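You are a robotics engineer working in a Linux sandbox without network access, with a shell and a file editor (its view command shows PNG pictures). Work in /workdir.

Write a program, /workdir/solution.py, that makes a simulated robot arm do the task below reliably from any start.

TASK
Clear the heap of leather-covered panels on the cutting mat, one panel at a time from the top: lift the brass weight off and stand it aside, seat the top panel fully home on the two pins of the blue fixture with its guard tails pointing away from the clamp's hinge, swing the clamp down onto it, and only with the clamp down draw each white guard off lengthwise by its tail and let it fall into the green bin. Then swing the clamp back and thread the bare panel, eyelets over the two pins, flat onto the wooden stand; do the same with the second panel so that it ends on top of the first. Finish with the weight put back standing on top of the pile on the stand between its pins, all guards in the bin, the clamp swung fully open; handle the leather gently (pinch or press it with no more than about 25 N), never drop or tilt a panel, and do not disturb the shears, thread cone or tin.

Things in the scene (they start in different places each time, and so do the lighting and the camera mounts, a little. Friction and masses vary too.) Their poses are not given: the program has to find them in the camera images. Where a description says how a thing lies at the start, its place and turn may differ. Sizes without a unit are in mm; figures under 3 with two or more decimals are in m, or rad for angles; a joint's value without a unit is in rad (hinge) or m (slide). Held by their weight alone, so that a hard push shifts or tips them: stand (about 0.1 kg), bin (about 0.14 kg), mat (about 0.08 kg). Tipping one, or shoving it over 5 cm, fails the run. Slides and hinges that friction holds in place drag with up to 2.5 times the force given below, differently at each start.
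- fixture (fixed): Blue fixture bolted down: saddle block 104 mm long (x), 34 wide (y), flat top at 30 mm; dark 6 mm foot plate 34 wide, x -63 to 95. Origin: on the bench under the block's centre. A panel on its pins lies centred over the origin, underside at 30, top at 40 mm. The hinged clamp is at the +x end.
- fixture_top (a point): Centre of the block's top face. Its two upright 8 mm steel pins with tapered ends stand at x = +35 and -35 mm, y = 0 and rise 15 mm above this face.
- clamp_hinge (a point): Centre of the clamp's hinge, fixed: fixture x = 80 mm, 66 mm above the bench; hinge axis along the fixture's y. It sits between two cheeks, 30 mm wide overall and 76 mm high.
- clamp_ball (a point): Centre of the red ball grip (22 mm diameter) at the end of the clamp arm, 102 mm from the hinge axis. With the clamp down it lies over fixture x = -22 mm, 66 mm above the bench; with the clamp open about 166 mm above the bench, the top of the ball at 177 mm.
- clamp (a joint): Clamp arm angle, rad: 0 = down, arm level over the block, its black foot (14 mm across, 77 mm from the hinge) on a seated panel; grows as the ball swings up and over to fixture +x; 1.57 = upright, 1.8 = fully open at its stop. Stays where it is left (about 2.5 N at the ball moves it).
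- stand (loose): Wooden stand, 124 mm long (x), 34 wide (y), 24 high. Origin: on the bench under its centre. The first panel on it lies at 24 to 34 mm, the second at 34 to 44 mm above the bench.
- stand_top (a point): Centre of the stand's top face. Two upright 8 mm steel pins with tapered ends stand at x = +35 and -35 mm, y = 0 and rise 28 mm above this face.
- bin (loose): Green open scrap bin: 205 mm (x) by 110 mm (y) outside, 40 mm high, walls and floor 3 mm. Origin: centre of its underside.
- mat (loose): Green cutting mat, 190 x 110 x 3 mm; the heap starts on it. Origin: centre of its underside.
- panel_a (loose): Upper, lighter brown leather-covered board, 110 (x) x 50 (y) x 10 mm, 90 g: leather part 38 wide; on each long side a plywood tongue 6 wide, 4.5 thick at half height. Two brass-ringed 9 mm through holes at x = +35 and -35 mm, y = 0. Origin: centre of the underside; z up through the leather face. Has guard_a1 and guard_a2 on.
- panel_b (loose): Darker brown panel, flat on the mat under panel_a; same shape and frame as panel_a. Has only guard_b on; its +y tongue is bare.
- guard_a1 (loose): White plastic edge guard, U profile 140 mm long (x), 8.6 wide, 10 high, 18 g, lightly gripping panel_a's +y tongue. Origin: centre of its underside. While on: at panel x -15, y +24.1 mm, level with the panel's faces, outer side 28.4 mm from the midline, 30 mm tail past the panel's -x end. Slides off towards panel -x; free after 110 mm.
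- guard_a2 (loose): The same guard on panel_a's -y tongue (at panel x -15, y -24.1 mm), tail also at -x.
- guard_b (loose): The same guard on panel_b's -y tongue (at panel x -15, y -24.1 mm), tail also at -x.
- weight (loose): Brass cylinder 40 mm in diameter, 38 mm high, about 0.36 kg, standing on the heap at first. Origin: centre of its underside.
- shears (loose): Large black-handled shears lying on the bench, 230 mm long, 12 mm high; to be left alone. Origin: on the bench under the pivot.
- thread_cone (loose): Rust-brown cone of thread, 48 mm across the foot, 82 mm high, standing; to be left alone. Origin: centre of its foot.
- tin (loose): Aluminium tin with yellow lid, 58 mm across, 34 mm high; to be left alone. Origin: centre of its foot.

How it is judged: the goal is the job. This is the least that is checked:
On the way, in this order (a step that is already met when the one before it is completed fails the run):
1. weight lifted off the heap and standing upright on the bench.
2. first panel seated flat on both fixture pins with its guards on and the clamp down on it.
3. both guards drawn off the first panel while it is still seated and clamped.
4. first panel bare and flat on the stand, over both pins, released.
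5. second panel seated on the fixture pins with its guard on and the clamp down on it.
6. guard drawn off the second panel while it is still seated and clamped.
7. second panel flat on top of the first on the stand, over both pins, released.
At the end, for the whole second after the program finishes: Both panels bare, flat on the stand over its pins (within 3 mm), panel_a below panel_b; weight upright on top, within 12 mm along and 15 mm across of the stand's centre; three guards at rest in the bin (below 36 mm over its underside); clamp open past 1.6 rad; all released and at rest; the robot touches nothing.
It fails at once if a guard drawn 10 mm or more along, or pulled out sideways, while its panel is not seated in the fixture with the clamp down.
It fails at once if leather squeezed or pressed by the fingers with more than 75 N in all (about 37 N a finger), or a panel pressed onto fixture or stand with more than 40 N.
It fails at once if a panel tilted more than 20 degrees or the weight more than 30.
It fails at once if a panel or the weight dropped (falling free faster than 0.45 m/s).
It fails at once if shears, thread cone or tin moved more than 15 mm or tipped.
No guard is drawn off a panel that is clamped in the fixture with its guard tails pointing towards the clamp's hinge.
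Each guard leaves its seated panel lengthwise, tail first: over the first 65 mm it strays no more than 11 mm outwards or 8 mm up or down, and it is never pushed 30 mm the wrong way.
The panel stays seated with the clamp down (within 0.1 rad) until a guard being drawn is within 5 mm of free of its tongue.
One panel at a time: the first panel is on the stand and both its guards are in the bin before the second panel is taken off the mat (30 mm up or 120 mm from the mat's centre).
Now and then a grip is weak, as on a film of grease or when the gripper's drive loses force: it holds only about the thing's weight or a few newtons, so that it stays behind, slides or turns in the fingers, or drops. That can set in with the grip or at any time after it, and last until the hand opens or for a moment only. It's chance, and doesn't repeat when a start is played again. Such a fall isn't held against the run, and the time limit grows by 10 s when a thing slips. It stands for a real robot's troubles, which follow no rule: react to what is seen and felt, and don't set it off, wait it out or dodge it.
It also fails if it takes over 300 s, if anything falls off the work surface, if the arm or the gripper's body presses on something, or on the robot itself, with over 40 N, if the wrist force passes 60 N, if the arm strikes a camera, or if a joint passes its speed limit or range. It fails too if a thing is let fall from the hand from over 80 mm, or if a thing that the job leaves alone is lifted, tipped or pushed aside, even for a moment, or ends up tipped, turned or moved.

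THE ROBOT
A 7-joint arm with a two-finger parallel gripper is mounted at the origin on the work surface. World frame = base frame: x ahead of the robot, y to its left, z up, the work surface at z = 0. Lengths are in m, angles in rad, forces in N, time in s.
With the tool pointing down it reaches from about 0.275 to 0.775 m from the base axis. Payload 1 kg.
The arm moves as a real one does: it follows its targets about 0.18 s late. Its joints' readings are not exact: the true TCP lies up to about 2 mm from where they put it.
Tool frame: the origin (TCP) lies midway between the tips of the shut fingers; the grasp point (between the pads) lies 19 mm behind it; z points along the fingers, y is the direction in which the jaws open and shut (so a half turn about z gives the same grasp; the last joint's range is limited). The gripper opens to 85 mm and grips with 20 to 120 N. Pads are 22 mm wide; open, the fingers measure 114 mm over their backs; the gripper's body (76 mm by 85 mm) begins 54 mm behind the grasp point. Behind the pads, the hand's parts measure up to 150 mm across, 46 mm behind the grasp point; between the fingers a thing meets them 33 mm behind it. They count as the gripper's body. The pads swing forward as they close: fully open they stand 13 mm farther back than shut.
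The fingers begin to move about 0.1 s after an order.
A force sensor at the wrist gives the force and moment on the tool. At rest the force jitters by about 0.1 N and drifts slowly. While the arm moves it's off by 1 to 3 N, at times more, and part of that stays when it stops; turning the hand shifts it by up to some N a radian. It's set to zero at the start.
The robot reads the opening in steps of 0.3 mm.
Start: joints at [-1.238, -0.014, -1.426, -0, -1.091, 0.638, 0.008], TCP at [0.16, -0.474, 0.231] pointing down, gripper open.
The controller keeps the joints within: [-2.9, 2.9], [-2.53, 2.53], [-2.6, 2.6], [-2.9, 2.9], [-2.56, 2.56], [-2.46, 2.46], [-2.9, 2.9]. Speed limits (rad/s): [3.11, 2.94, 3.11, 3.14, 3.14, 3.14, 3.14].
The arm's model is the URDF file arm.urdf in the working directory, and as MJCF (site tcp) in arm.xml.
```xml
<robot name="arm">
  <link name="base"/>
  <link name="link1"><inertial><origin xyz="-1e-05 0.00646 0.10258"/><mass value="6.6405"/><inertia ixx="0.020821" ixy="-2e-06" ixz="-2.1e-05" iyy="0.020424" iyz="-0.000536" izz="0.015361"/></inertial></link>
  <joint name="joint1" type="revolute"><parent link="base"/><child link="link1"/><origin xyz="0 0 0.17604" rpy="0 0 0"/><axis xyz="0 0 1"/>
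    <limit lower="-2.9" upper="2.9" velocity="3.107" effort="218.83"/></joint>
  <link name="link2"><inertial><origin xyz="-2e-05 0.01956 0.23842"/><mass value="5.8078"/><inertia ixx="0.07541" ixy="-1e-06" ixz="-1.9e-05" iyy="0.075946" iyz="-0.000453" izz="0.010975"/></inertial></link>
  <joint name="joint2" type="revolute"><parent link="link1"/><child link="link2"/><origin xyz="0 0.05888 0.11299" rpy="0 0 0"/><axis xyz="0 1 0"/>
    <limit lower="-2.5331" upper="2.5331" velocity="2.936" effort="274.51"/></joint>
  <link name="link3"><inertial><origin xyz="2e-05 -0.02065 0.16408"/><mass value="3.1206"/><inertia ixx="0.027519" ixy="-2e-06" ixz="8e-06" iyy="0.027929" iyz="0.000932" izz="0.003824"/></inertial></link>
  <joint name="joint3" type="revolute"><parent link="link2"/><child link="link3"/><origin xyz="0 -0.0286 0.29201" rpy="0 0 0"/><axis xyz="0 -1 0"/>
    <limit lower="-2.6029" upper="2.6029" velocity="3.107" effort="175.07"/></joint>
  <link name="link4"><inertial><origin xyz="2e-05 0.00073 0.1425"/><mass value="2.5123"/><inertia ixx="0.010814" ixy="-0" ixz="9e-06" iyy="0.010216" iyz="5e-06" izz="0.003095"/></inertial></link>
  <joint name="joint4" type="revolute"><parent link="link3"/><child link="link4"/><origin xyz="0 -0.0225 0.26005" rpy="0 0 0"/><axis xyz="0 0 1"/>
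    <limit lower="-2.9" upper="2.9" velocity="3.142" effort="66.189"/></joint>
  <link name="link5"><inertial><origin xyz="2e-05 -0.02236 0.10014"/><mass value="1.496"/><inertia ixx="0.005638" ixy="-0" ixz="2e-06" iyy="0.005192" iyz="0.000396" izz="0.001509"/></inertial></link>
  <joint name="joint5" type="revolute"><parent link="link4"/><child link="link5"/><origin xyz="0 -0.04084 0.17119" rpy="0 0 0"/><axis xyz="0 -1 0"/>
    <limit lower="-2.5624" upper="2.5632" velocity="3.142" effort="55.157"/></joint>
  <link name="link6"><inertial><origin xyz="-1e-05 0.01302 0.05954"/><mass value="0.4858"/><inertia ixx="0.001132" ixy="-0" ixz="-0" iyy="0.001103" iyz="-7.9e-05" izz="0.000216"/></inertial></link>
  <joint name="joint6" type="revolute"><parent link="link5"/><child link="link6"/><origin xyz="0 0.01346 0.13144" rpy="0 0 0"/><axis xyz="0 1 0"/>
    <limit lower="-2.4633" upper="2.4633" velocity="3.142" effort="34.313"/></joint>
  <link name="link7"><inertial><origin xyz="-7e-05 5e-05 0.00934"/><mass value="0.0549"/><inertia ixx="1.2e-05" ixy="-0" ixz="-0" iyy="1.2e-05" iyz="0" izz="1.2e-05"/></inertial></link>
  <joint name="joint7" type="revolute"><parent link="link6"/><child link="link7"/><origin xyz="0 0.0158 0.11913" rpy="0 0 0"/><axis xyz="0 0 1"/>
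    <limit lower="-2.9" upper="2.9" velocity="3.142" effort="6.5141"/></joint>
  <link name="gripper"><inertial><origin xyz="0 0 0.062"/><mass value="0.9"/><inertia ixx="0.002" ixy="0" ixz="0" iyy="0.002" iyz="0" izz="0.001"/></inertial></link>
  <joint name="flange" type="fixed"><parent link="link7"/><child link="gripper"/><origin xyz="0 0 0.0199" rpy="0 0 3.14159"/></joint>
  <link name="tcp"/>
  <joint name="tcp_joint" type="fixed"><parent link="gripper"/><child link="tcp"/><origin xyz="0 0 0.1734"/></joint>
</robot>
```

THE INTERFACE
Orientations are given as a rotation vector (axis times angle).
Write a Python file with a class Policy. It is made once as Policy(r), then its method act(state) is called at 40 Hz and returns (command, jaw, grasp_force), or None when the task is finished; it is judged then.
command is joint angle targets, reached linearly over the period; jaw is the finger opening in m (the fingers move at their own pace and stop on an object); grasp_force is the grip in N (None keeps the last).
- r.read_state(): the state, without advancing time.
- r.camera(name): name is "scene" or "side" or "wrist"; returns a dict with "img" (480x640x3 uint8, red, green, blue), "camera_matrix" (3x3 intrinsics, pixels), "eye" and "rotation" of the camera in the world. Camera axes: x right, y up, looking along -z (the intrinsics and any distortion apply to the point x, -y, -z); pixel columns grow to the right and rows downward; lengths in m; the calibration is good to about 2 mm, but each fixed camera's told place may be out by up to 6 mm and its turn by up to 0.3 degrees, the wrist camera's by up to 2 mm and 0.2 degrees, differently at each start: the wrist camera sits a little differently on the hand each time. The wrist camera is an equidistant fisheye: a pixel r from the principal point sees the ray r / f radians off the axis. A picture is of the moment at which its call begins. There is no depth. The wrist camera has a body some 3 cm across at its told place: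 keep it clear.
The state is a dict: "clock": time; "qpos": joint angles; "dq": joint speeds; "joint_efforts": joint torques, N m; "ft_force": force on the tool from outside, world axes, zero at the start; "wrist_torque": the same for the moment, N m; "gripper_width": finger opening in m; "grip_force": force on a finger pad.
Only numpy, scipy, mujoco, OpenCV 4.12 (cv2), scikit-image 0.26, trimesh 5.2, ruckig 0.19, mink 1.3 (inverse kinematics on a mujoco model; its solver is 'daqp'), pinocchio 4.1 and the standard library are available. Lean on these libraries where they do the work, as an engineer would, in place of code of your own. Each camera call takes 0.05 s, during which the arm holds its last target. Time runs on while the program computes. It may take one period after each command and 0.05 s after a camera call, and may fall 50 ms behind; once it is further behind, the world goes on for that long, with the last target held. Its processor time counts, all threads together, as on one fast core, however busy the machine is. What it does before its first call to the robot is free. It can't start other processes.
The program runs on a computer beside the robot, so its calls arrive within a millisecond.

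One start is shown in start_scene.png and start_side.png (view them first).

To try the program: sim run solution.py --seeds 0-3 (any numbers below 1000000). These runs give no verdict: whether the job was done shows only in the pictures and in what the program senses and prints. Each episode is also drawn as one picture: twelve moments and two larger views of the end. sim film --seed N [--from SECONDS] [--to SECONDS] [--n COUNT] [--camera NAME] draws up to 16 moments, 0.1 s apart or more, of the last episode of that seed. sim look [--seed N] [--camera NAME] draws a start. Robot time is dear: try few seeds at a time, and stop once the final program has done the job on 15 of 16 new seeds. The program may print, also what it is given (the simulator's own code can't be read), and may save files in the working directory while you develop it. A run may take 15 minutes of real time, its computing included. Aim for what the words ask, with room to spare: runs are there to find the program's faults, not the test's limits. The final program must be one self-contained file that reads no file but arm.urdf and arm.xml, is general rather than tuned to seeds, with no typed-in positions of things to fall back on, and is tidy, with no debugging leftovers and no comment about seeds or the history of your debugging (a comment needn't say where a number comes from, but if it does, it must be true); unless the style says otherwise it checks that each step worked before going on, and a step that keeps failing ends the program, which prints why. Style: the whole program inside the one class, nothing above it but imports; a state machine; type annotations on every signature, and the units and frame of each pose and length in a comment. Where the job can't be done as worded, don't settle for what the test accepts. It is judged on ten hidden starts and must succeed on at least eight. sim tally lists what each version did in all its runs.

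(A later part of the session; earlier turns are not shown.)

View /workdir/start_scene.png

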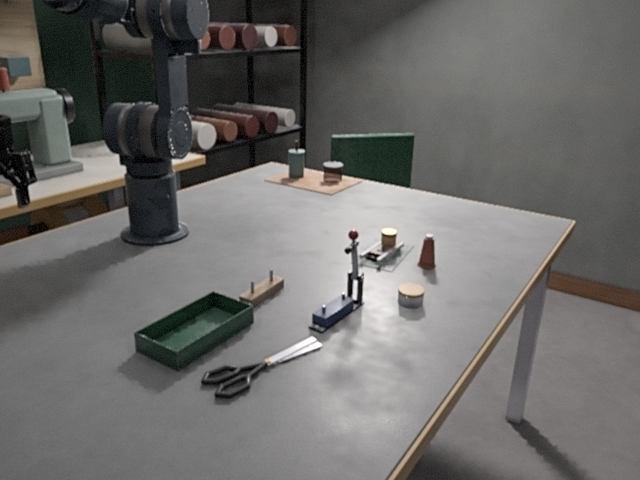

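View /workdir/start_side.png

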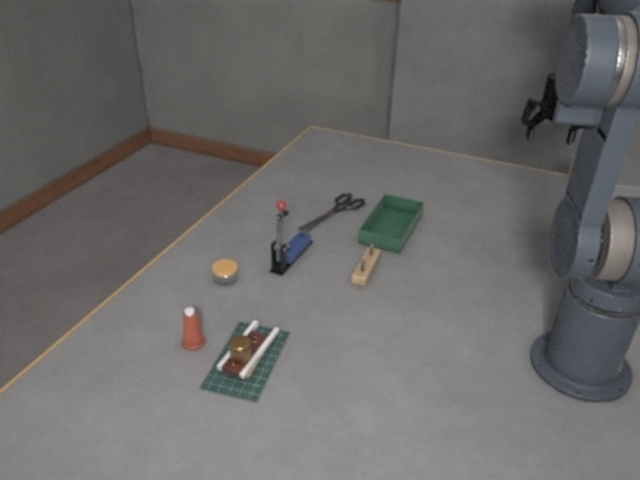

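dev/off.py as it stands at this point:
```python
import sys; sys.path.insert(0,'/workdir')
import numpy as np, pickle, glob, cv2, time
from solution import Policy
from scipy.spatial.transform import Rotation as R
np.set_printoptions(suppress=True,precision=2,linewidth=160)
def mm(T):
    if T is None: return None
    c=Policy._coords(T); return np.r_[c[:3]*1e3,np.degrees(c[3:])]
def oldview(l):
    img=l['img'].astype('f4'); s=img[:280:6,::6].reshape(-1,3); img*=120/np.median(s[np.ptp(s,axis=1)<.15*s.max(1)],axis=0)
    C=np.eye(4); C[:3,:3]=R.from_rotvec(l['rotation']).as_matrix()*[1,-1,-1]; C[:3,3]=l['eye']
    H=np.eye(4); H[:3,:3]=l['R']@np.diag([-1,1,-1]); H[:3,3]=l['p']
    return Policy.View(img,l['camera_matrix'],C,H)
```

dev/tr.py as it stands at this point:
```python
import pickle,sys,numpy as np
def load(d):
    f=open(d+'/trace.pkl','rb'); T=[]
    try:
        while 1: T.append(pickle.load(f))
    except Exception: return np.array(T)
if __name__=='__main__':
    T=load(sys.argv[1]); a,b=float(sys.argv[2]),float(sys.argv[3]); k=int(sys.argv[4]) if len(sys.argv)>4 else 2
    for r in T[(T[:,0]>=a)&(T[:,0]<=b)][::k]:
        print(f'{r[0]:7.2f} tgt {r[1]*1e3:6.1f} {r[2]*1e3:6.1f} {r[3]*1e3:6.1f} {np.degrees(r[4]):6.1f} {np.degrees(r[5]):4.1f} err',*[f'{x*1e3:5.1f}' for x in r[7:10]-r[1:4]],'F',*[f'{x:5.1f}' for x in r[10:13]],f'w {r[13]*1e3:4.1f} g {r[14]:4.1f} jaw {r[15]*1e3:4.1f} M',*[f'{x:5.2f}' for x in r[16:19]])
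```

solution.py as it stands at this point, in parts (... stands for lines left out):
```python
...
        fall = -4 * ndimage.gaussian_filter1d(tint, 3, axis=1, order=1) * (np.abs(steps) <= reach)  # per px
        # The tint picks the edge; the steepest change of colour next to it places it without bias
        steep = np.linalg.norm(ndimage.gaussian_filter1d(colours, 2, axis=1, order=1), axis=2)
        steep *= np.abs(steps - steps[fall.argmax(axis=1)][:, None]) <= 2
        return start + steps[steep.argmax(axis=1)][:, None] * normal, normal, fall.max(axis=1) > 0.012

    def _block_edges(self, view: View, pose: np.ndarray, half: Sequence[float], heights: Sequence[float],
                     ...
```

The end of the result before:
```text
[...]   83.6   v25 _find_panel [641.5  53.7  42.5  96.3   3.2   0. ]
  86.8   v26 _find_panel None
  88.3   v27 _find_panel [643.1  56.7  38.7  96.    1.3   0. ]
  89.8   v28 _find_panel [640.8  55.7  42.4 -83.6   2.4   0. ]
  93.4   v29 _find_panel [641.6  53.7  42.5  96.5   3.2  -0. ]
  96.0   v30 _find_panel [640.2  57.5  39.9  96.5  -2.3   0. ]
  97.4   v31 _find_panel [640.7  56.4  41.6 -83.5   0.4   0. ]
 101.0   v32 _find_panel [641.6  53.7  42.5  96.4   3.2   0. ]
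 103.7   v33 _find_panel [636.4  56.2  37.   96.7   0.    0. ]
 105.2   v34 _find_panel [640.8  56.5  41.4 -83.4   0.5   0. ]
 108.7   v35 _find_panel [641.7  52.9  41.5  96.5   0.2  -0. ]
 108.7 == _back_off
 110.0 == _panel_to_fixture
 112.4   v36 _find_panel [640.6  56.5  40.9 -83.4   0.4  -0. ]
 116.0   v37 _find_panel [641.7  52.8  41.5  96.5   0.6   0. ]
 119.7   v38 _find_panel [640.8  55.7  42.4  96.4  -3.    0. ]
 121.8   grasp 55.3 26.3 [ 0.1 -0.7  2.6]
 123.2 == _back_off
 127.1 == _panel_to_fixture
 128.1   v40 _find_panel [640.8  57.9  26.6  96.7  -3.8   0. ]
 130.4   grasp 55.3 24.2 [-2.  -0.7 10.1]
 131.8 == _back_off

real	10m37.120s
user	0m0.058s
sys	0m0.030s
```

```bash
cd /workdir; cat >> dev/off.py <<'E'
def load(d,n):
    im,k,K,C,H,keep,st=pickle.load(open(f'{d}/v{n}.pkl','rb')); P=Policy(None); P.__dict__.update(keep); P.stn=st
    return P,Policy.View(im.astype('f4')/k,K,C,H)
def bgr(v): return v.image[...,::-1].clip(0,255).astype('u1').copy()
def sheet(items,out='m.png',cols=3,crop=None,z=1):
    I=[]
    for d,n in items:
        P,v=load(d,n); im=bgr(v)
        if crop: im=im[crop[0]:crop[1],crop[2]:crop[3]]
        im=cv2.resize(im,None,fx=z,fy=z,interpolation=cv2.INTER_CUBIC); cv2.putText(im,f'{n} {P.stn}',(4,16),0,.55,(0,255,255),1); I.append(im)
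    while len(I)%cols: I.append(I[0]*0)
    cv2.imwrite(out,np.vstack([np.hstack(I[i:i+cols]) for i in range(0,len(I),cols)]))
E
cd dev; python -c "
from off import *
import os; os.chdir('..')
a='data/r221118752_9928';b='data/r221118667_9927'
sheet([(a,12),(a,13),(a,14),(a,26),(a,27),(a,34),(a,35),(a,49),(b,15),(b,20)],cols=5,crop=(90,450,220,450),z=1.9)
sheet([(a,n) for n in (9,11,18,19,20,22,42,51,16)],'m2.png')"
```

View /workdir/m.png

View /workdir/m2.png

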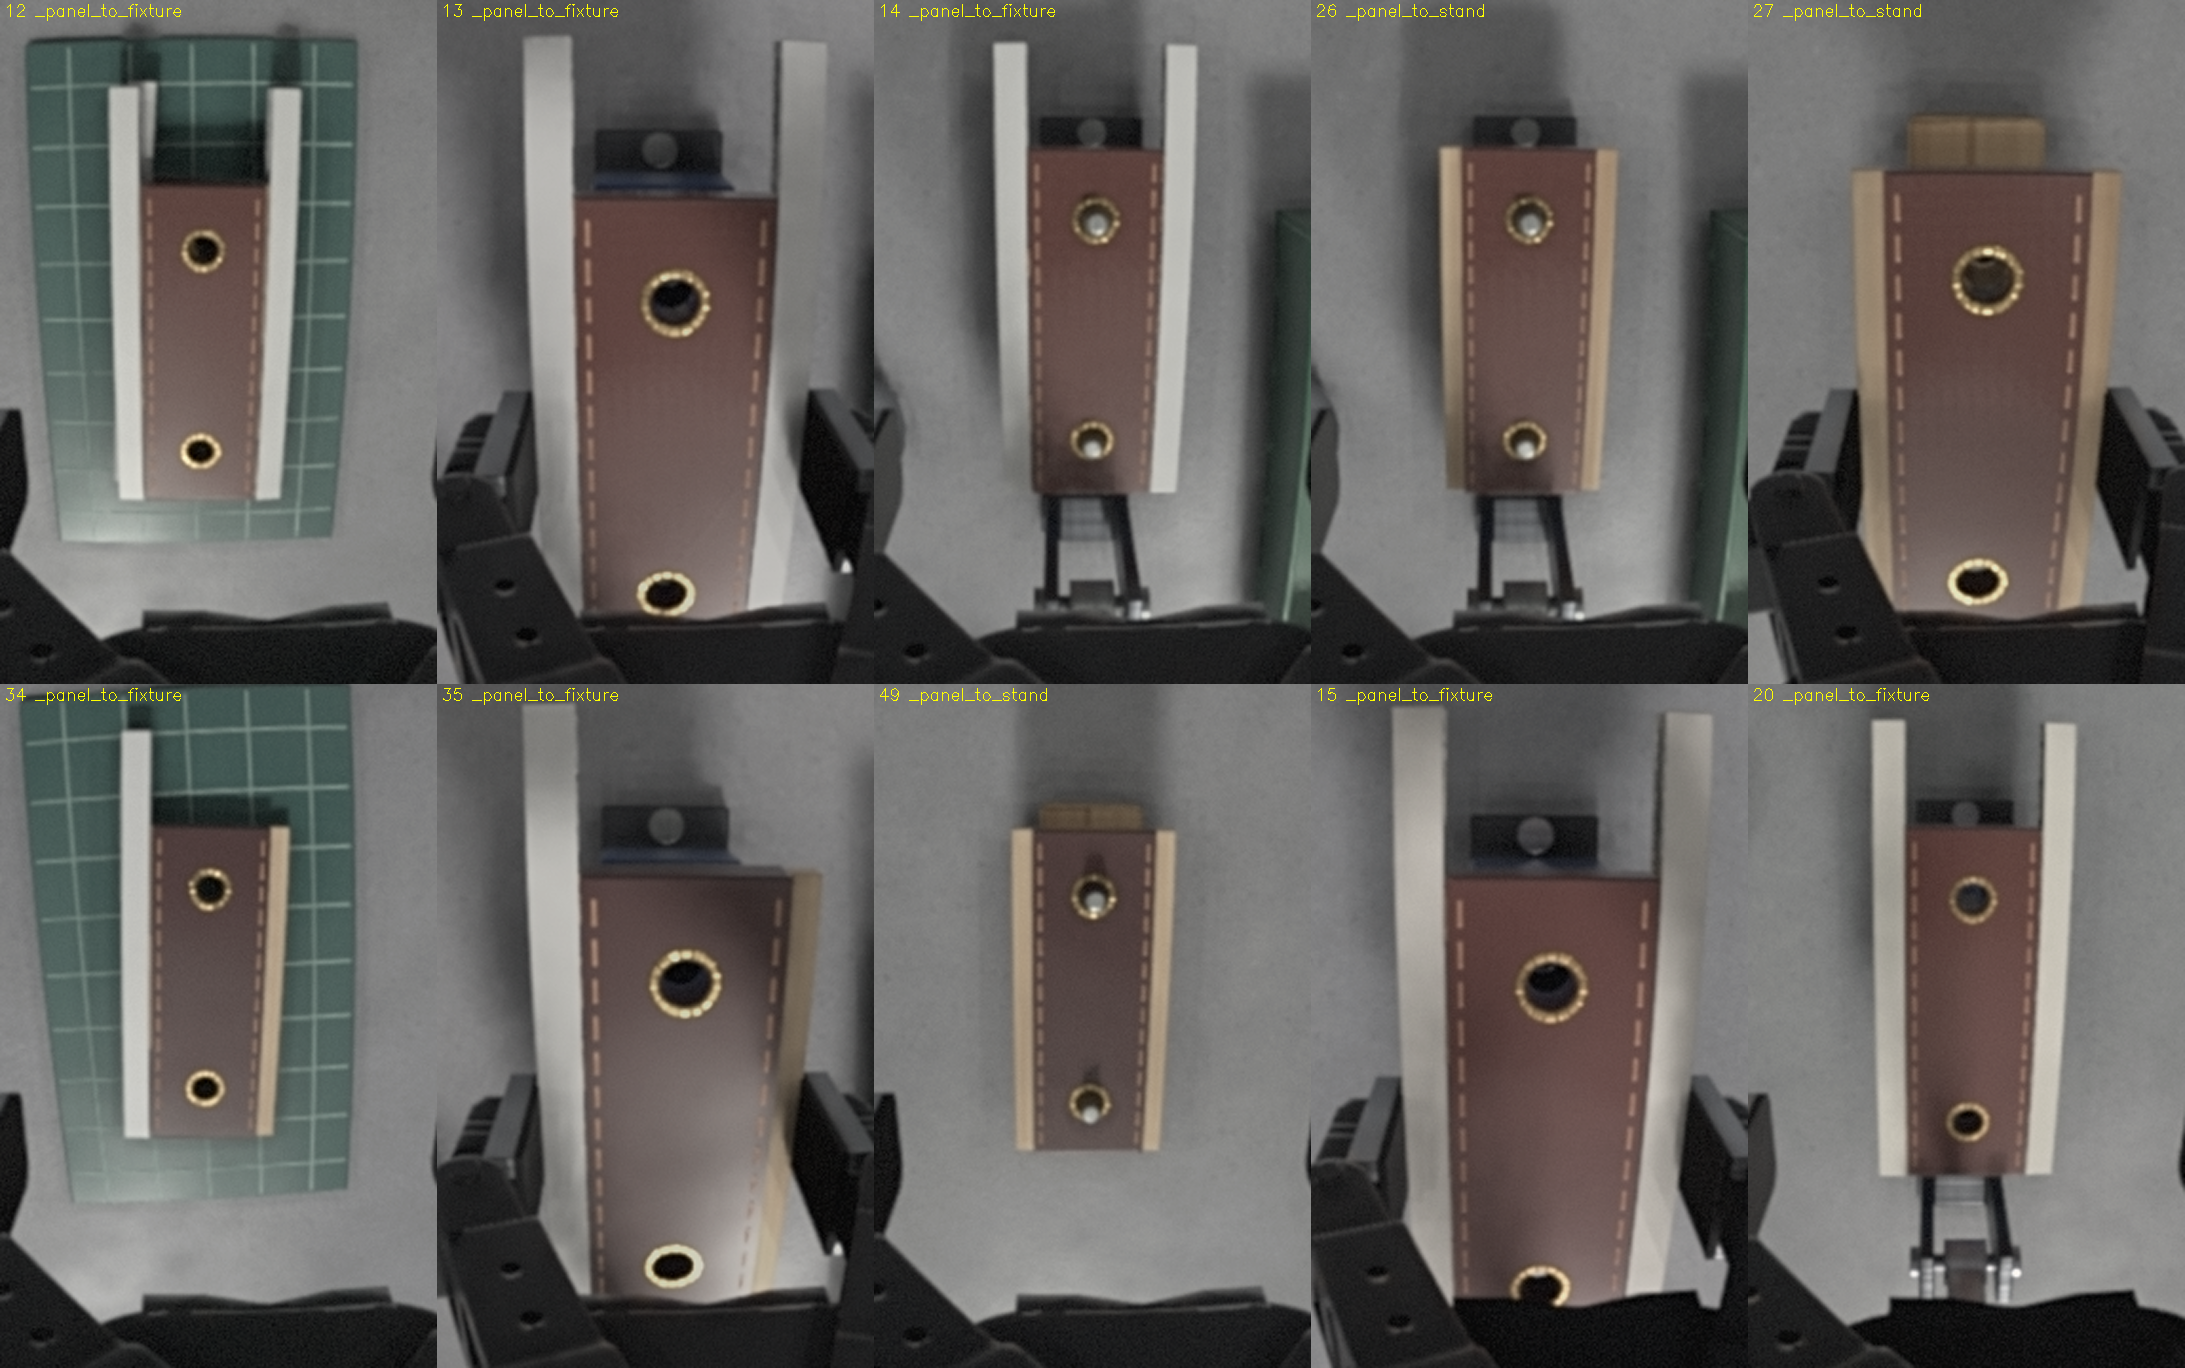

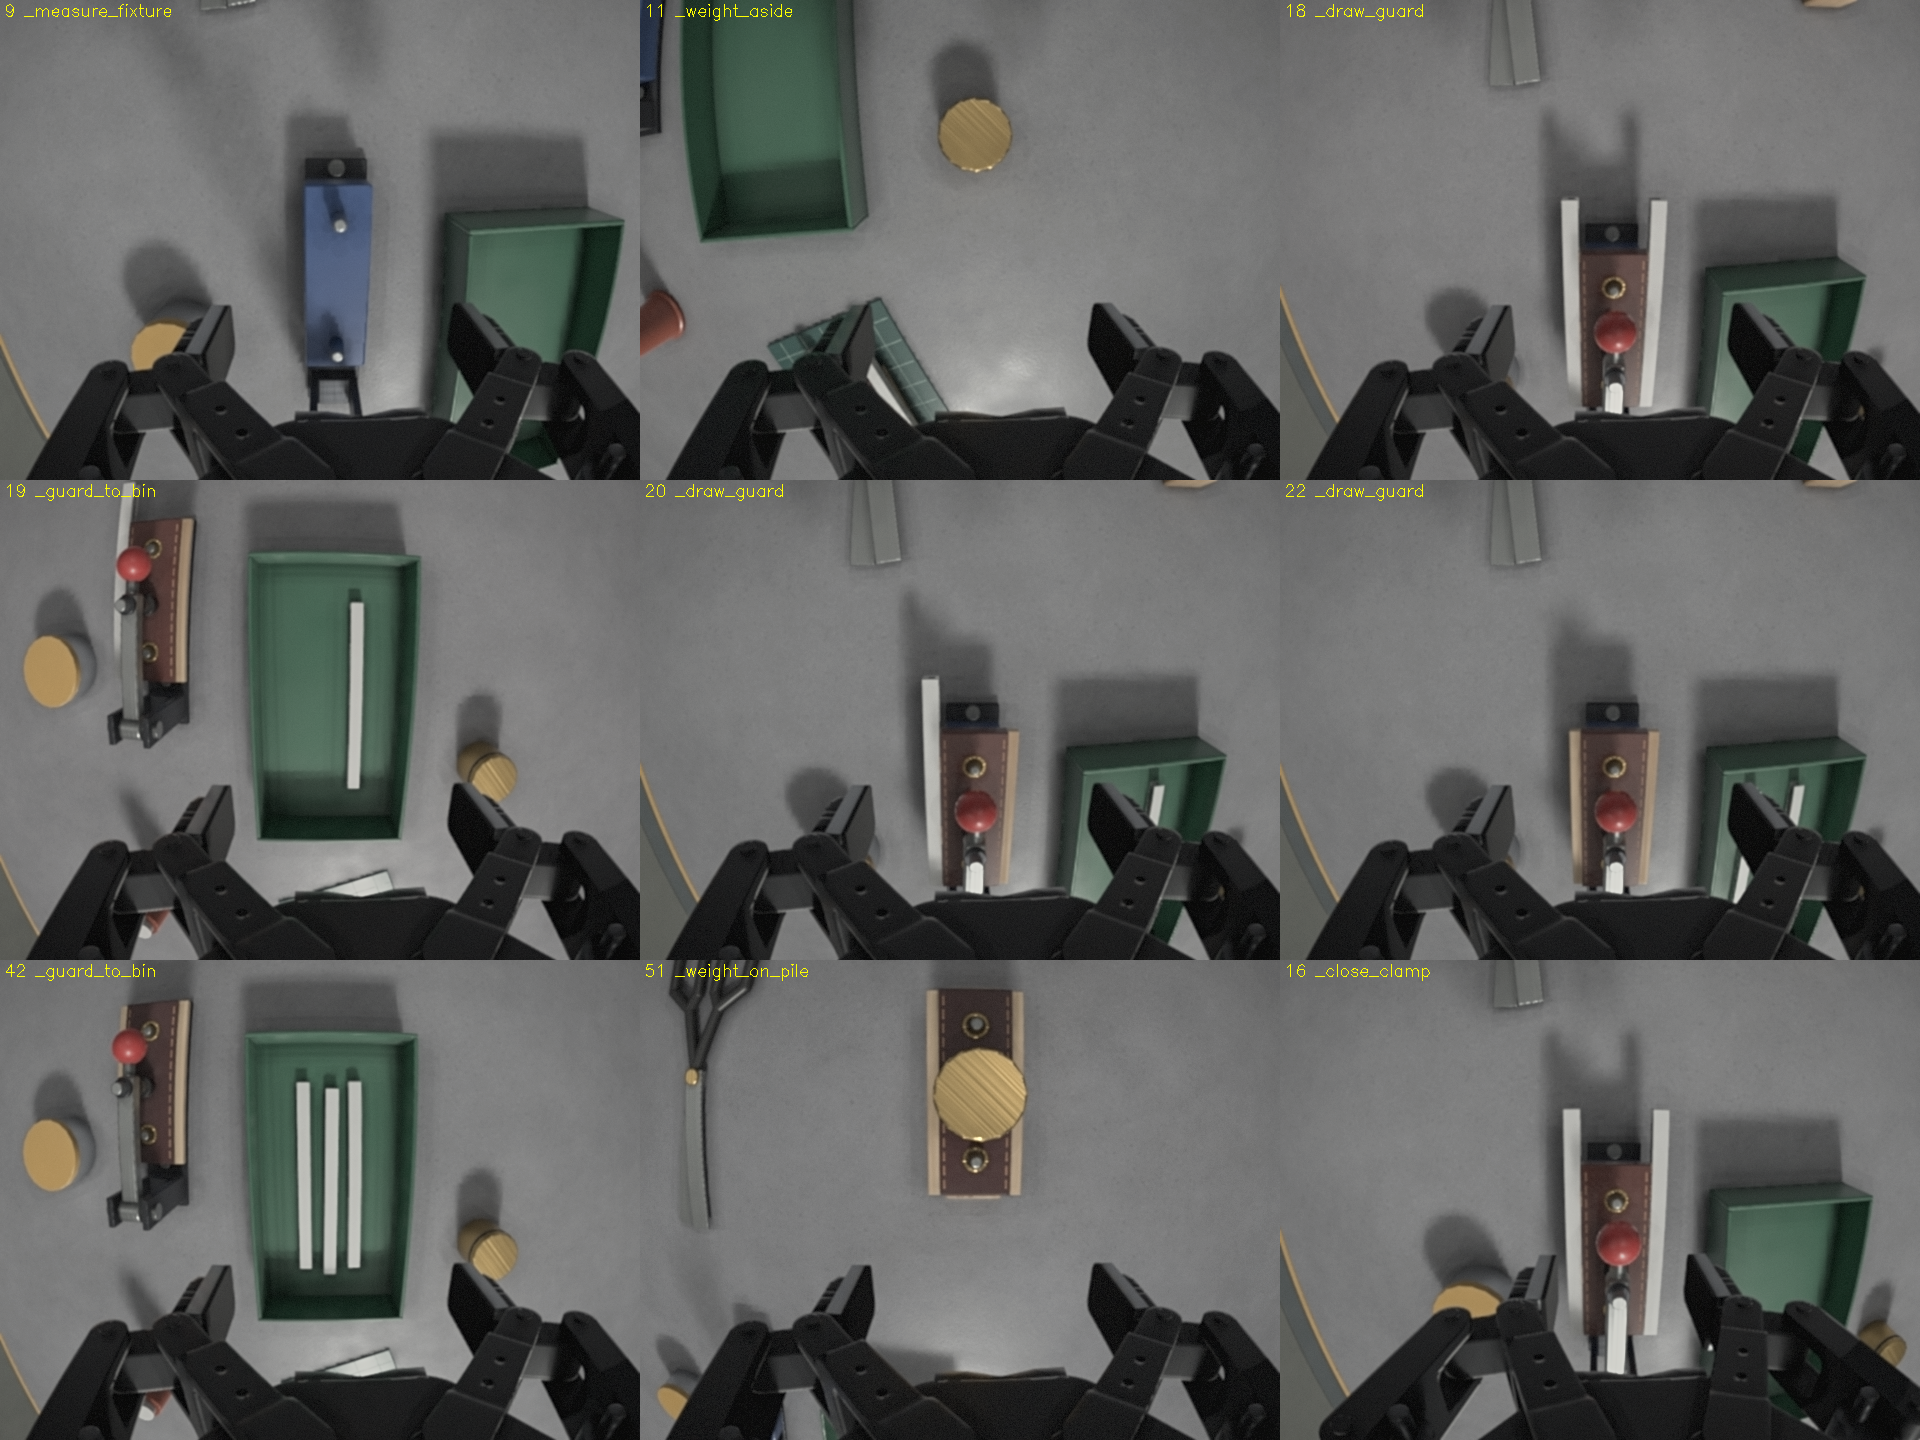

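```bash
cd /workdir; python - <<'E'
s=open('solution.py').read()
a="""        steep *= np.abs(steps - steps[fall.argmax(axis=1)][:, None]) <= 2
"""
b="""        steep *= np.abs(steps - steps[fall.argmax(axis=1)][:, None]) <= 2 * (edges[:, 9:] < self.DARK)
"""
assert a in s; s=s.replace(a,b); open('solution.py','w').write(s)
E
cat > dev/t2.py <<'E'
from off import *
a='data/r221118752_9928';b='data/r221118667_9927'
L=[(a,12,(508,314.8,13,107.9),(1,-1)),(a,14,(657.3,-39,30,84.1),(1,-1)),(a,26,(657.3,-39,30,84.1),()),(a,28,(494.5,-305,24,96.2),()),(a,34,(507,315.7,3,105),(-1,)),(a,38,(657.3,-39,30,84.1),(-1,)),(a,47,(657.3,-39,30,84.1),()),(a,49,(494.5,-305,34,96.2),()),(b,12,(435.7,272.6,13,91.8),(1,-1)),(b,14,(641,57.4,30,96.9),(1,-1)),(b,18,(641,57.4,30,96.9),(1,-1)),
(a,13,(4.4,0,-1.2,0),(1,-1)),(a,27,(0,0,1,0),()),(a,35,(2.2,1.7,-1.2,0),(-1,)),(a,48,(0,0,1,0),()),(b,13,(4.4,0,-1.2,0),(1,-1)),(b,15,(4.4,0,1,0),(1,-1))]
for d,n,c,g in L:
    P,v=load(d,n); T=P._pose(*np.array(c[:3])/1e3,np.radians(c[3])); inh=abs(c[0])<10
    if inh: T=v.hand@T
    out=np.vstack([P._circle((x,0,.01),.0061,P.BRIGHT) for x in(-.035,.035)]); inn=np.vstack([P._circle((x,0,.01),.0045,P.BRIGHT) for x in(-.035,.035)]); inn[:,6:9]*=-1
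    T,sh=P._fit(v,np.vstack([out,inn]),T,(.01,.01,.01,.1,0,0),(4,2,1.5,1.5))
    G={'out':out,'in':inn}
    A=np.array
    for s in(1,-1):
        y0,y1,z1=(.0198,.0284,.01) if s in g else (.019,.025,.00725)
        G[f'i{s}'+'g'*(s in g)]=P._line(A((-.05,s*y0,.01)),A((.03,s*y0,.01)),A((0,s,0)),P.DARK)
        G[f'o{s}']=P._line(A((-.05,s*y1,z1)),A((-.012,s*y1,z1)),A((0,s,0)),P.BRIGHT)
    r=''
    for k,E in G.items():
        seen,nm,ok=P._snap_edges(v,E,T,3 if len(k)>1 and k[1] in '1-' else 1.5); uv=P._project(v,P._apply(T,E[:,:3])); sc=((P._project(v,P._apply(T,E[:,:3]+.001*E[:,6:9]))-uv)*nm).sum(1)
        e=(((seen-uv)*nm).sum(1)/sc)[ok]; r+=f' {k} {np.median(e):5.2f}±{np.std(e):.2f}'
    print(n,mm(np.linalg.inv(v.hand)@T if inh else T)[:4],round(sh,2),r)
E
python dev/t2.py 2>&1 | grep -v Warn; D=data/r221118752_9928; python dev/tr.py $D 50.5 54.6 4; echo; python dev/tr.py $D 82 86 5; echo;  python dev/tr.py $D 38.6 41 3
```

```text
12 [507.95 315.62  15.29 108.09] 0.79  out  0.67±0.14 in  0.00±0.16 i1g  0.30±0.15 o1  0.46±0.07 i-1g -0.16±0.13 o-1 -0.15±0.07
14 [657.02 -40.48  33.03  84.  ] 0.61  out  0.51±0.30 in -0.14±0.46 i1g -0.92±0.13 o1 -0.99±0.08 i-1g  0.00±0.15 o-1  0.27±0.06
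26 [657.15 -40.62  33.23  83.76] 0.62  out  0.49±0.30 in -0.16±0.36 i1 -0.69±0.13 o1 -0.56±0.06 i-1  0.40±0.09 o-1  0.54±0.05
28 [ 494.66 -305.45   27.11   96.6 ] 0.62  out  0.67±0.29 in -0.17±0.33 i1  0.00±0.16 o1  0.32±0.11 i-1 -0.31±0.19 o-1 -0.46±0.08
34 [507.58 315.24   5.1  105.01] 0.71  out  0.69±0.12 in  0.00±0.16 i1 -0.15±0.08 o1  0.31±0.07 i-1g -0.46±0.17 o-1  0.31±0.07
38 [657.33 -39.8   32.47  84.84] 0.55  out  0.65±0.36 in -0.16±0.40 i1  0.00±0.18 o1  0.45±0.12 i-1g -0.52±0.29 o-1 -0.14±0.11
47 [656.69 -40.6   33.38  83.96] 0.6  out  0.52±0.29 in -0.16±0.42 i1 -0.70±0.09 o1 -0.43±0.07 i-1  0.28±0.15 o-1  0.55±0.08
49 [ 494.93 -306.82   37.46   96.1 ] 0.57  out  0.68±0.24 in -0.16±0.50 i1 -0.15±0.09 o1  0.00±0.08 i-1 -0.29±0.09 o-1 -0.15±0.04
12 [436.02 272.4   14.19  91.91] 0.72  out  0.67±0.10 in  0.00±0.10 i1g  0.31±0.11 o1  0.59±0.07 i-1g -0.16±0.07 o-1  0.15±0.00
14 [641.52  56.69  31.69  97.37] 0.56  out  0.50±0.44 in -0.15±0.34 i1g -0.28±0.17 o1  0.00±0.10 i-1g -0.70±0.15 o-1 -0.55±0.10
18 [641.32  57.36  31.19  97.12] 0.54  out  0.54±0.54 in -0.16±0.45 i1g -0.15±0.14 o1  0.00±0.10 i-1g -0.77±0.15 o-1 -0.58±0.08
13 [ 3.61 -0.07  4.24 -0.08] 0.65  out  0.44±0.28 in -0.18±0.20 i1g -0.89±0.23 o1 -1.22±0.00 i-1g -0.83±0.09 o-1 -0.82±0.06
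27 [-1.25 -0.21  5.58  0.55] 0.57  out  0.52±0.27 in -0.18±0.25 i1  0.00±0.20 o1  0.10±0.21 i-1 -0.28±0.25 o-1 -0.89±0.15
35 [ 4.09  2.36 -0.58 -0.85] 0.63  out  0.47±0.27 in -0.12±0.34 i1  0.29±0.60 o1  0.48±0.16 i-1g  0.63±0.48 o-1  1.15±0.02
48 [-1.45 -0.18  6.13  0.37] 0.54  out  0.53±0.28 in -0.15±0.29 i1 -0.14±0.20 o1  0.10±0.14 i-1 -0.37±0.24 o-1 -0.67±0.13
13 [ 3.47 -0.33  3.07 -0.05] 0.56  out  0.50±0.28 in -0.28±0.22 i1g -0.48±0.08 o1 -0.91±0.18 i-1g -1.03±0.05 o-1 -1.09±0.06
15 [1.83 0.07 9.   0.1 ] 0.52  out  0.35±0.23 in -0.26±0.32 i1g -0.77±0.04 o1 -0.98±0.00 i-1g -0.51±0.10 o-1 -0.70±0.08
  50.50 tgt  667.7   61.1  154.9   84.1  0.0 err  -0.9  -0.0   2.4 F  -0.2   0.1  -0.1 w 52.0 g  0.0 jaw 52.0 M -0.00  0.00 -0.01
  50.60 tgt  667.7   61.1  154.9   84.1  0.0 err  -0.7  -0.0   0.0 F  -0.1  -0.1  -0.3 w 52.0 g  0.0 jaw 52.0 M -0.01  0.00 -0.00
  50.70 tgt  667.7   61.1  154.9   84.1  0.0 err  -0.1   0.0   0.1 F  -0.0  -0.1  -0.2 w 52.0 g  0.0 jaw  0.0 M -0.00  0.00  0.00
  50.80 tgt  667.7   61.1  154.9   84.1  0.0 err   0.1   0.1   0.1 F  -0.3  -0.2  -0.3 w 49.7 g  0.0 jaw  0.0 M -0.00  0.00 -0.01
  50.90 tgt  667.7   61.1  154.9   84.1  0.0 err   0.2   0.1   0.1 F  -0.5  -0.1  -0.4 w 34.9 g  0.0 jaw  0.0 M -0.00  0.00 -0.00
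  51.00 tgt  667.7   61.1  154.9   84.1  0.0 err   0.7   0.1   0.2 F   2.7  -2.5   4.0 w 20.1 g 22.5 jaw  0.0 M -0.39 -0.43 -0.00
  51.10 tgt  667.6   61.1  155.0   84.1  0.0 err   0.8   0.1   0.1 F  -2.4  -1.4   3.4 w 20.1 g 25.2 jaw  0.0 M -0.20  0.42 -0.01
  51.20 tgt  667.6   61.1  155.0   84.1  0.0 err   0.8   0.1   0.0 F  -2.1  -1.3   3.7 w 20.1 g 25.3 jaw  0.0 M -0.21  0.40 -0.01
  51.30 tgt  667.6   60.9  155.1   84.1  0.0 err   0.8   0.3  -0.1 F  -2.2  -1.4   3.7 w 20.1 g 25.3 jaw  0.0 M -0.21  0.41 -0.01
  51.40 tgt  667.1   56.4  155.9   84.1  0.0 err   1.3   4.8  -0.9 F  -1.3  -1.1   6.7 w 20.1 g 25.4 jaw  0.0 M -0.18  0.25 -0.01
  51.50 tgt  666.1   46.8  157.2   84.1  0.0 err   2.2  13.6  -2.3 F  -1.9   7.4  17.5 w 20.1 g 26.2 jaw  0.0 M  1.31  0.29 -0.06
  51.60 tgt  665.1   36.9  157.7   84.1  0.0 err   2.7  17.7  -1.8 F  -4.6   7.2  19.6 w 20.1 g 26.4 jaw  0.0 M  1.35  0.78 -0.07
  51.70 tgt  664.0   27.0  157.2   84.1  0.0 err   2.7  17.9  -0.8 F  -3.3   5.1  16.1 w 20.1 g 26.3 jaw  0.0 M  0.95  0.65  0.00
  51.80 tgt  663.0   17.1  155.6   84.1  0.0 err   2.6  17.4   0.3 F  -3.2   3.1  14.4 w 20.1 g 26.4 jaw  0.0 M  0.65  0.62  0.00
  51.90 tgt  662.0    7.5  153.1   84.1  0.0 err   2.4  16.9   1.4 F  -3.1   1.6  14.8 w 20.1 g 26.5 jaw  0.0 M  0.39  0.60  0.00
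  52.00 tgt  661.0   -1.8  149.6   84.1  0.0 err   2.3  16.3   2.5 F  -3.7   0.3  14.9 w 20.1 g 26.6 jaw  0.0 M  0.18  0.64  0.01
  52.10 tgt  660.1  -10.7  145.2   84.1  0.0 err   2.2  15.6   3.5 F  -3.8  -0.9  12.4 w 20.1 g 26.7 jaw  0.0 M -0.04  0.63  0.01
  52.20 tgt  659.2  -19.2  139.9   84.1  0.0 err   2.0  14.8   4.5 F  -3.8  -1.4  11.6 w 20.1 g 26.9 jaw  0.0 M -0.25  0.61  0.00
  52.30 tgt  658.4  -27.0  133.8   84.1  0.0 err   1.9  14.0   5.6 F  -2.8  -1.5   8.9 w 20.1 g 26.7 jaw  0.0 M -0.15  0.44 -0.01
  52.40 tgt  657.6  -34.2  126.8   84.1  0.0 err   1.7  13.3   7.1 F  -0.7   0.6   4.0 w 20.1 g 26.5 jaw  0.0 M  0.27  0.07 -0.00
  52.50 tgt  657.0  -40.5  119.1   84.1  0.0 err   1.6  12.5   9.1 F   2.3   5.2  -2.2 w 20.1 g 26.1 jaw  0.0 M  1.16 -0.47 -0.01
  52.60 tgt  656.5  -45.9  110.7   84.1  0.0 err   1.3  11.1  11.2 F   2.5   5.6  -0.9 w 20.1 g 26.1 jaw  0.0 M  1.11 -0.50 -0.01
  52.70 tgt  656.1  -50.6  101.9   84.1  0.0 err   1.1   9.6  12.7 F   1.2   2.2   2.2 w 20.1 g 26.3 jaw  0.0 M  0.47 -0.18  0.00
  52.80 tgt  655.7  -54.5   92.7   84.1  0.0 err   0.9   7.6  13.3 F  -0.4  -0.5   3.9 w 20.1 g 26.5 jaw  0.0 M  0.05  0.02  0.00
  52.90 tgt  655.4  -57.6   83.2   84.1  0.0 err   0.7   5.4  13.0 F   0.0  -2.2   4.3 w 20.1 g 26.6 jaw  0.0 M -0.30  0.09  0.00
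  53.00 tgt  655.2  -59.7   73.4   84.1  0.0 err   0.4   3.4  12.6 F  -0.1  -2.4   3.7 w 20.1 g 26.6 jaw  0.0 M -0.35  0.05  0.00
  53.10 tgt  655.1  -60.7   64.3   84.1  0.0 err   0.2   1.6  11.7 F  -0.5  -3.4   3.9 w 20.1 g 26.7 jaw  0.0 M -0.60  0.04 -0.00
  53.20 tgt  655.1  -61.0   61.0   84.1  0.0 err  -0.0   0.2   5.6 F   0.9  -4.9   3.0 w 20.1 g 26.7 jaw  0.0 M -0.83 -0.18 -0.01
  53.30 tgt  655.1  -61.0   61.0   84.1  0.0 err  -0.1  -0.3   0.6 F   1.6  -5.8   3.2 w 20.1 g 26.7 jaw  0.0 M -0.90 -0.32 -0.01
  53.40 tgt  655.1  -61.0   60.2   84.1  0.0 err  -0.1  -0.4   0.4 F   0.4  -5.2   3.4 w 20.1 g 26.7 jaw  0.0 M -0.86 -0.10 -0.00
  53.50 tgt  655.1  -61.0   59.4   84.1  0.0 err  -0.1  -0.4   0.8 F   0.1  -5.4   3.4 w 20.1 g 26.7 jaw  0.0 M -0.91 -0.02 -0.01
  53.60 tgt  655.1  -61.0   58.6   84.1  0.0 err  -0.1  -0.4   0.8 F  -0.2  -5.5   3.4 w 20.1 g 26.7 jaw  0.0 M -0.87  0.02  0.01
  53.70 tgt  655.1  -61.0   57.8   84.1  0.0 err  -0.1  -0.4   0.7 F  -0.5  -7.0   3.4 w 20.1 g 26.7 jaw  0.0 M -1.10  0.02 -0.01
  53.80 tgt  655.1  -61.0   57.0   84.1  0.0 err  -0.1  -0.5   0.7 F  -0.1  -5.7   3.4 w 20.1 g 26.7 jaw  0.0 M -0.90 -0.00 -0.01
  53.90 tgt  655.1  -61.0   56.2   84.1  0.0 err  -0.1  -0.5   0.7 F  -0.2  -6.6   3.3 w 20.1 g 26.7 jaw  0.0 M -1.11  0.02 -0.01
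  54.00 tgt  655.1  -61.0   55.4   84.1  0.0 err  -0.1  -0.5   0.7 F   0.1  -5.8   3.3 w 20.1 g 26.7 jaw  0.0 M -0.96 -0.01 -0.01
  54.10 tgt  655.1  -61.1   54.9   84.1  0.0 err  -0.1  -0.5   0.5 F   0.1  -7.0   3.4 w 20.1 g 26.7 jaw  0.0 M -1.12  0.01 -0.00
  54.20 tgt  655.1  -61.1   54.9   84.1  0.0 err  -0.1  -0.5  -0.2 F   0.2  -6.4   3.0 w 20.1 g 26.7 jaw 50.1 M -1.07 -0.04 -0.00
  54.30 tgt  655.1  -61.1   54.9   84.1  0.0 err  -0.3  -0.4  -0.7 F   0.0  -0.0  -0.4 w 29.6 g  0.0 jaw 50.1 M  0.01  0.01 -0.00
  54.40 tgt  655.1  -61.1   54.9   84.1  0.0 err  -0.5  -0.4  -1.0 F   0.2  -0.2   0.2 w 44.7 g  0.0 jaw 50.1 M  0.01 -0.00 -0.00
  54.50 tgt  655.1  -61.1   55.5   84.1  0.0 err  -0.5  -0.4  -1.6 F   0.1  -0.2  -0.1 w 50.0 g  0.0 jaw 50.1 M  0.00  0.00 -0.00
  54.60 tgt  655.1  -61.1   62.7   84.1  0.0 err  -0.5  -0.4  -8.8 F   0.1  -0.4   0.0 w 50.0 g  0.0 jaw 50.1 M -0.01  0.01  0.00

  82.00 tgt  655.0  -61.0   56.5   84.1  0.0 err  -0.2  -0.1   0.1 F   0.1  -0.3   0.1 w 52.0 g  0.0 jaw  0.0 M -0.01 -0.00  0.00
  82.12 tgt  655.0  -61.0   56.5   84.1  0.0 err  -0.0  -0.2   0.1 F   0.1  -0.3  -0.2 w 38.8 g  0.0 jaw  0.0 M -0.01 -0.00 -0.00
  82.25 tgt  655.0  -61.0   56.5   84.1  0.0 err   0.2  -0.2   0.2 F   0.9  -0.5   2.1 w 20.1 g 22.3 jaw  0.0 M -0.02 -0.10  0.00
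  82.38 tgt  655.0  -61.0   56.5   84.1  0.0 err   0.2  -0.2   0.2 F  -0.7  -0.3   1.6 w 20.1 g 25.2 jaw  0.0 M -0.01  0.13  0.00
  82.50 tgt  655.0  -61.0   56.5   84.1  0.0 err   0.2  -0.2   0.2 F  -0.7  -0.4   1.5 w 20.1 g 25.2 jaw  0.0 M -0.01  0.13 -0.01
  82.62 tgt  655.0  -60.9   59.4   84.1  0.0 err   0.2  -0.3  -2.8 F  -0.5  -0.3   1.4 w 20.1 g 25.2 jaw  0.0 M -0.02  0.13 -0.00
  82.75 tgt  655.1  -59.7   70.9   84.1  0.0 err  -0.1  -1.3 -14.2 F   3.7  -3.0  -0.9 w 20.1 g 25.1 jaw  0.0 M -0.49 -0.69 -0.01
  82.88 tgt  655.6  -57.1   83.1   84.1  0.0 err  -0.6  -3.7 -20.0 F   5.8  -6.8  -4.6 w 20.1 g 24.9 jaw  0.0 M -1.26 -1.02  0.00
  83.00 tgt  656.1  -53.1   95.0   84.1  0.0 err  -0.9  -5.7 -19.0 F   3.1  -6.7  -2.9 w 20.1 g 24.9 jaw  0.0 M -1.34 -0.54  0.00
  83.12 tgt  656.8  -47.6  106.2   84.1  0.0 err  -1.2  -7.5 -18.2 F   1.3  -9.7  -1.7 w 20.1 g 24.9 jaw  0.0 M -1.73 -0.31  0.01
  83.25 tgt  657.5  -40.9  116.7   84.1  0.0 err  -1.4  -9.2 -17.4 F   0.5  -9.7  -0.6 w 20.1 g 25.0 jaw  0.0 M -1.82 -0.17 -0.01
  83.38 tgt  658.4  -33.0  126.3   84.1  0.0 err  -1.5 -10.8 -16.3 F   0.1 -10.7   1.4 w 20.1 g 25.1 jaw  0.0 M -2.05  0.02 -0.00
  83.50 tgt  659.3  -23.9  134.9   84.1  0.0 err  -1.7 -12.1 -15.0 F  -1.0 -10.9   2.1 w 20.1 g 25.2 jaw  0.0 M -1.97  0.16  0.00
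  83.62 tgt  660.4  -13.9  142.3   84.1  0.0 err  -1.7 -13.2 -13.5 F  -1.7 -11.9   4.6 w 20.1 g 25.5 jaw  0.0 M -2.14  0.29 -0.01
  83.75 tgt  661.5   -3.1  148.5   84.1  0.0 err  -1.8 -14.1 -11.9 F  -1.6 -11.1   6.8 w 20.1 g 25.7 jaw  0.0 M -2.05  0.45  0.01
  83.88 tgt  662.7    8.3  153.3   84.1  0.0 err  -1.8 -14.7 -10.1 F  -3.1 -10.0   7.6 w 20.1 g 25.9 jaw  0.0 M -1.77  0.53  0.01
  84.00 tgt  663.9   20.3  156.6   84.1  0.0 err  -1.7 -14.9  -7.8 F  -1.8  -6.0   4.1 w 20.1 g 25.7 jaw  0.0 M -1.16  0.28 -0.00
  84.12 tgt  665.2   32.6  158.2   84.1  0.0 err  -1.7 -14.7  -4.7 F   2.6  -3.1  -7.2 w 20.1 g 24.9 jaw  0.0 M -0.43 -0.50  0.02
  84.25 tgt  666.7   45.1  157.9   84.1  0.0 err  -1.8 -14.3  -1.3 F   3.9  -3.3  -8.1 w 20.1 g 24.7 jaw  0.0 M -0.58 -0.76  0.02
  84.38 tgt  667.9   56.1  156.5   84.1  0.0 err  -1.6 -13.0   1.2 F   1.8  -4.5  -1.8 w 20.1 g 25.1 jaw  0.0 M -0.79 -0.37  0.03
  84.50 tgt  668.2   58.4  156.0   84.1  0.0 err  -0.7  -4.5   1.3 F   0.8  -3.2   2.6 w 20.1 g 25.4 jaw  0.0 M -0.70 -0.09  0.00
  84.62 tgt  668.2   58.9  155.9   84.1  0.0 err  -0.3  -1.4   1.0 F  -0.5  -3.1   5.3 w 20.1 g 25.7 jaw  0.0 M -0.63  0.09 -0.00
  84.75 tgt  668.3   59.9  155.7   84.1  0.0 err  -0.3  -1.8   1.2 F  -1.0  -3.4   5.8 w 20.1 g 25.7 jaw  0.0 M -0.62  0.17  0.02
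  84.88 tgt  668.4   60.8  155.5   84.1  0.0 err  -0.3  -1.9   1.3 F  -0.9  -3.3   6.3 w 20.1 g 25.7 jaw  0.0 M -0.60  0.19  0.00
  85.00 tgt  668.5   61.8  155.2   84.1  0.0 err  -0.3  -1.8   1.3 F  -1.3  -3.0   6.4 w 20.1 g 25.8 jaw  0.0 M -0.58  0.25  0.01
  85.12 tgt  668.6   62.8  155.0   84.1  0.0 err  -0.3  -1.8   1.4 F  -0.9  -3.1   7.1 w 20.1 g 25.8 jaw  0.0 M -0.56  0.22  0.00
  85.25 tgt  668.7   63.8  154.8   84.1  0.0 err  -0.3  -1.8   1.4 F  -1.1  -2.7   7.1 w 20.1 g 25.8 jaw  0.0 M -0.56  0.21 -0.01
  85.38 tgt  668.8   64.3  154.7   84.1  0.0 err  -0.2  -1.3   1.4 F  -1.4  -2.7   7.6 w 20.1 g 25.9 jaw 50.1 M -0.53  0.27 -0.00
  85.50 tgt  668.8   64.3  154.7   84.1  0.0 err  -0.2  -0.7   1.1 F   0.2  -0.2   0.0 w 22.7 g  0.0 jaw 50.1 M -0.01 -0.02 -0.00
  85.62 tgt  668.8   64.3  154.7   84.1  0.0 err  -0.5   0.2   0.3 F  -0.0  -0.4   0.0 w 40.8 g  0.0 jaw 50.1 M -0.01  0.00 -0.01
  85.75 tgt  668.8   64.3  155.3   84.1  0.0 err  -0.3   0.3  -0.6 F  -0.2  -0.5  -0.1 w 50.0 g  0.0 jaw 50.1 M -0.01 -0.00 -0.00
  85.88 tgt  668.8   64.3  165.9   84.1  0.0 err  -0.5   0.3 -10.8 F   0.3  -0.6  -0.5 w 50.0 g  0.0 jaw 50.1 M  0.00 -0.01 -0.00
  86.00 tgt  668.8   64.3  185.8   84.1  0.0 err  -1.0   0.2 -22.9 F  -0.4  -0.6  -0.9 w 50.0 g  0.0 jaw 50.1 M  0.00  0.01 -0.00

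  38.62 tgt  509.3  310.9   42.9  107.9  0.8 err   1.3   1.1  12.2 F   0.4  -0.1   0.6 w 69.7 g  0.0 jaw 69.8 M  0.02 -0.00 -0.00
  38.69 tgt  509.3  310.8   35.4  107.9  0.8 err   1.5   1.3  14.1 F   0.4  -0.5   1.1 w 69.7 g  0.0 jaw 69.8 M  0.01 -0.01  0.00
  38.77 tgt  509.3  310.7   27.9  107.9  0.8 err   0.6   0.8  13.4 F   0.5  -0.1   0.0 w 69.7 g  0.0 jaw 69.8 M  0.01  0.01 -0.01
  38.84 tgt  509.4  310.6   20.5  107.9  0.8 err  -0.3   0.4  12.3 F   0.4  -0.1   0.0 w 69.7 g  0.0 jaw 69.8 M  0.00  0.01 -0.01
  38.92 tgt  509.4  310.6   14.4  107.9  0.8 err  -0.7   0.3  10.4 F   0.2   0.1  -0.2 w 69.7 g  0.0 jaw 69.8 M  0.01  0.00 -0.00
  38.99 tgt  509.4  310.5   12.5  107.9  0.8 err  -0.9   0.1   5.4 F  -0.3  -0.1  -0.1 w 69.7 g  0.0 jaw 69.8 M  0.01  0.00 -0.00
  39.07 tgt  509.4  310.5   12.4  107.9  0.8 err  -1.3  -0.1   1.1 F   0.3  -0.2  -0.6 w 69.7 g  0.0 jaw 69.8 M  0.00  0.01 -0.00
  39.14 tgt  509.4  310.5   12.4  107.9  0.8 err  -1.1  -0.0  -0.2 F   0.1   0.1  -0.1 w 69.7 g  0.0 jaw 69.8 M  0.01  0.01 -0.00
  39.22 tgt  509.4  310.5   12.4  107.9  0.8 err  -0.6   0.3  -0.2 F  -0.1  -0.2   0.1 w 69.7 g  0.0 jaw  0.0 M  0.01  0.00 -0.01
  39.29 tgt  509.4  310.5   12.4  107.9  0.8 err  -0.5   0.4  -0.2 F  -0.1  -0.2   0.1 w 69.7 g  0.0 jaw  0.0 M  0.01  0.00  0.00
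  39.37 tgt  509.4  310.5   12.4  107.9  0.8 err  -0.4   0.4  -0.2 F  -0.1   0.1   0.2 w 64.2 g  0.0 jaw  0.0 M  0.00  0.00 -0.00
  39.44 tgt  509.4  310.5   12.4  107.9  0.8 err  -0.2   0.5   0.0 F  -1.9  -1.6   8.1 w 55.3 g 22.0 jaw  0.0 M -0.30  0.42 -0.01
  39.52 tgt  509.4  310.5   12.6  107.9  0.8 err  -0.2   0.5  -0.3 F  -1.3  -1.2  11.2 w 55.3 g 22.8 jaw  0.0 M -0.25  0.31 -0.02
  39.59 tgt  509.4  310.5   12.9  107.9  0.8 err  -0.2   0.5  -0.5 F  -1.1  -1.1  11.6 w 55.3 g 22.9 jaw  0.0 M -0.23  0.30 -0.02
  39.67 tgt  509.4  310.5   13.1  107.9  0.8 err  -0.2   0.5  -0.7 F  -1.4  -1.0  11.7 w 55.3 g 22.9 jaw  0.0 M -0.22  0.30 -0.02
  39.74 tgt  509.4  310.5   13.3  107.9  0.8 err  -0.2   0.5  -1.0 F  -1.3  -1.2  11.8 w 55.3 g 22.9 jaw  0.0 M -0.23  0.30 -0.01
  39.82 tgt  509.4  310.5   13.5  107.9  0.8 err  -0.2   0.5  -1.1 F  -1.4  -1.2  11.6 w 55.3 g 22.9 jaw  0.0 M -0.23  0.30 -0.01
  39.89 tgt  509.4  310.5   14.1  107.9  0.8 err  -0.2   0.5  -1.7 F  -1.3  -1.2  12.0 w 55.3 g 22.9 jaw  0.0 M -0.23  0.30 -0.02
  39.97 tgt  509.4  310.5   16.8  107.9  0.8 err  -0.2   0.5  -4.4 F  -1.4  -1.1  11.9 w 55.3 g 22.9 jaw  0.0 M -0.23  0.30 -0.02
  40.04 tgt  509.4  310.5   19.8  107.9  0.8 err  -0.2   0.5  -7.4 F  -1.3  -1.2  11.2 w 55.3 g 22.8 jaw  0.0 M -0.21  0.29 -0.02
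  40.12 tgt  509.4  310.5   22.8  107.9  0.8 err  -0.3   0.4 -10.0 F   0.3  -0.0  -1.4 w 54.9 g 23.6 jaw  0.0 M  0.03 -0.03  0.00
  40.19 tgt  509.4  310.5   25.8  107.9  0.8 err  -1.9  -0.6 -11.7 F  -0.4   0.5  -1.6 w 54.9 g 23.6 jaw  0.0 M  0.01  0.01 -0.00
  40.27 tgt  509.4  310.5   28.8  107.9  0.8 err  -2.8  -1.2 -11.4 F  -0.5  -0.3  -1.4 w 54.9 g 23.6 jaw  0.0 M  0.00  0.03 -0.00
  40.34 tgt  509.4  310.5   31.8  107.9  0.8 err  -1.9  -0.6  -9.4 F   0.2  -1.1  -1.0 w 54.9 g 23.6 jaw  0.0 M  0.02  0.00 -0.00
  40.42 tgt  509.4  310.5   33.4  107.9  0.8 err  -0.7   0.1  -5.9 F  -0.2  -1.1  -1.4 w 54.9 g 23.6 jaw  0.0 M  0.01  0.00 -0.00
  40.49 tgt  509.4  310.5   33.5  107.9  0.8 err   0.1   0.6  -2.1 F   0.0  -0.2  -1.1 w 54.9 g 23.6 jaw  0.0 M  0.02  0.00  0.00
  40.57 tgt  509.4  310.5   34.1  107.9  0.8 err   0.4   0.8  -1.0 F   0.1   0.1  -1.3 w 54.9 g 23.6 jaw  0.0 M  0.03  0.00 -0.00
  40.64 tgt  509.4  310.5   38.5  107.9  0.8 err  -0.0   0.3  -5.1 F  -0.2  -0.1  -1.5 w 54.9 g 23.6 jaw  0.0 M  0.02  0.00 -0.00
  40.72 tgt  509.4  310.5   47.5  107.9  0.8 err  -1.0  -0.5 -12.5 F  -0.2  -0.1  -2.3 w 54.9 g 23.6 jaw  0.0 M  0.02  0.01  0.01
  40.79 tgt  509.4  310.5   57.7  107.9  0.8 err  -1.5  -1.0 -17.0 F  -0.2  -0.1  -2.2 w 54.9 g 23.6 jaw  0.0 M  0.00  0.02 -0.00
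  40.87 tgt  509.6  309.1   65.3  107.8  0.7 err  -1.0   0.8 -14.9 F   0.2   0.0  -2.3 w 54.9 g 23.6 jaw  0.0 M  0.01  0.02 -0.00
  40.94 tgt  510.4  302.7   67.8  107.4  0.7 err  -0.1   7.5  -7.2 F   0.1   0.2  -1.2 w 54.9 g 23.6 jaw  0.0 M  0.06  0.01 -0.00
```

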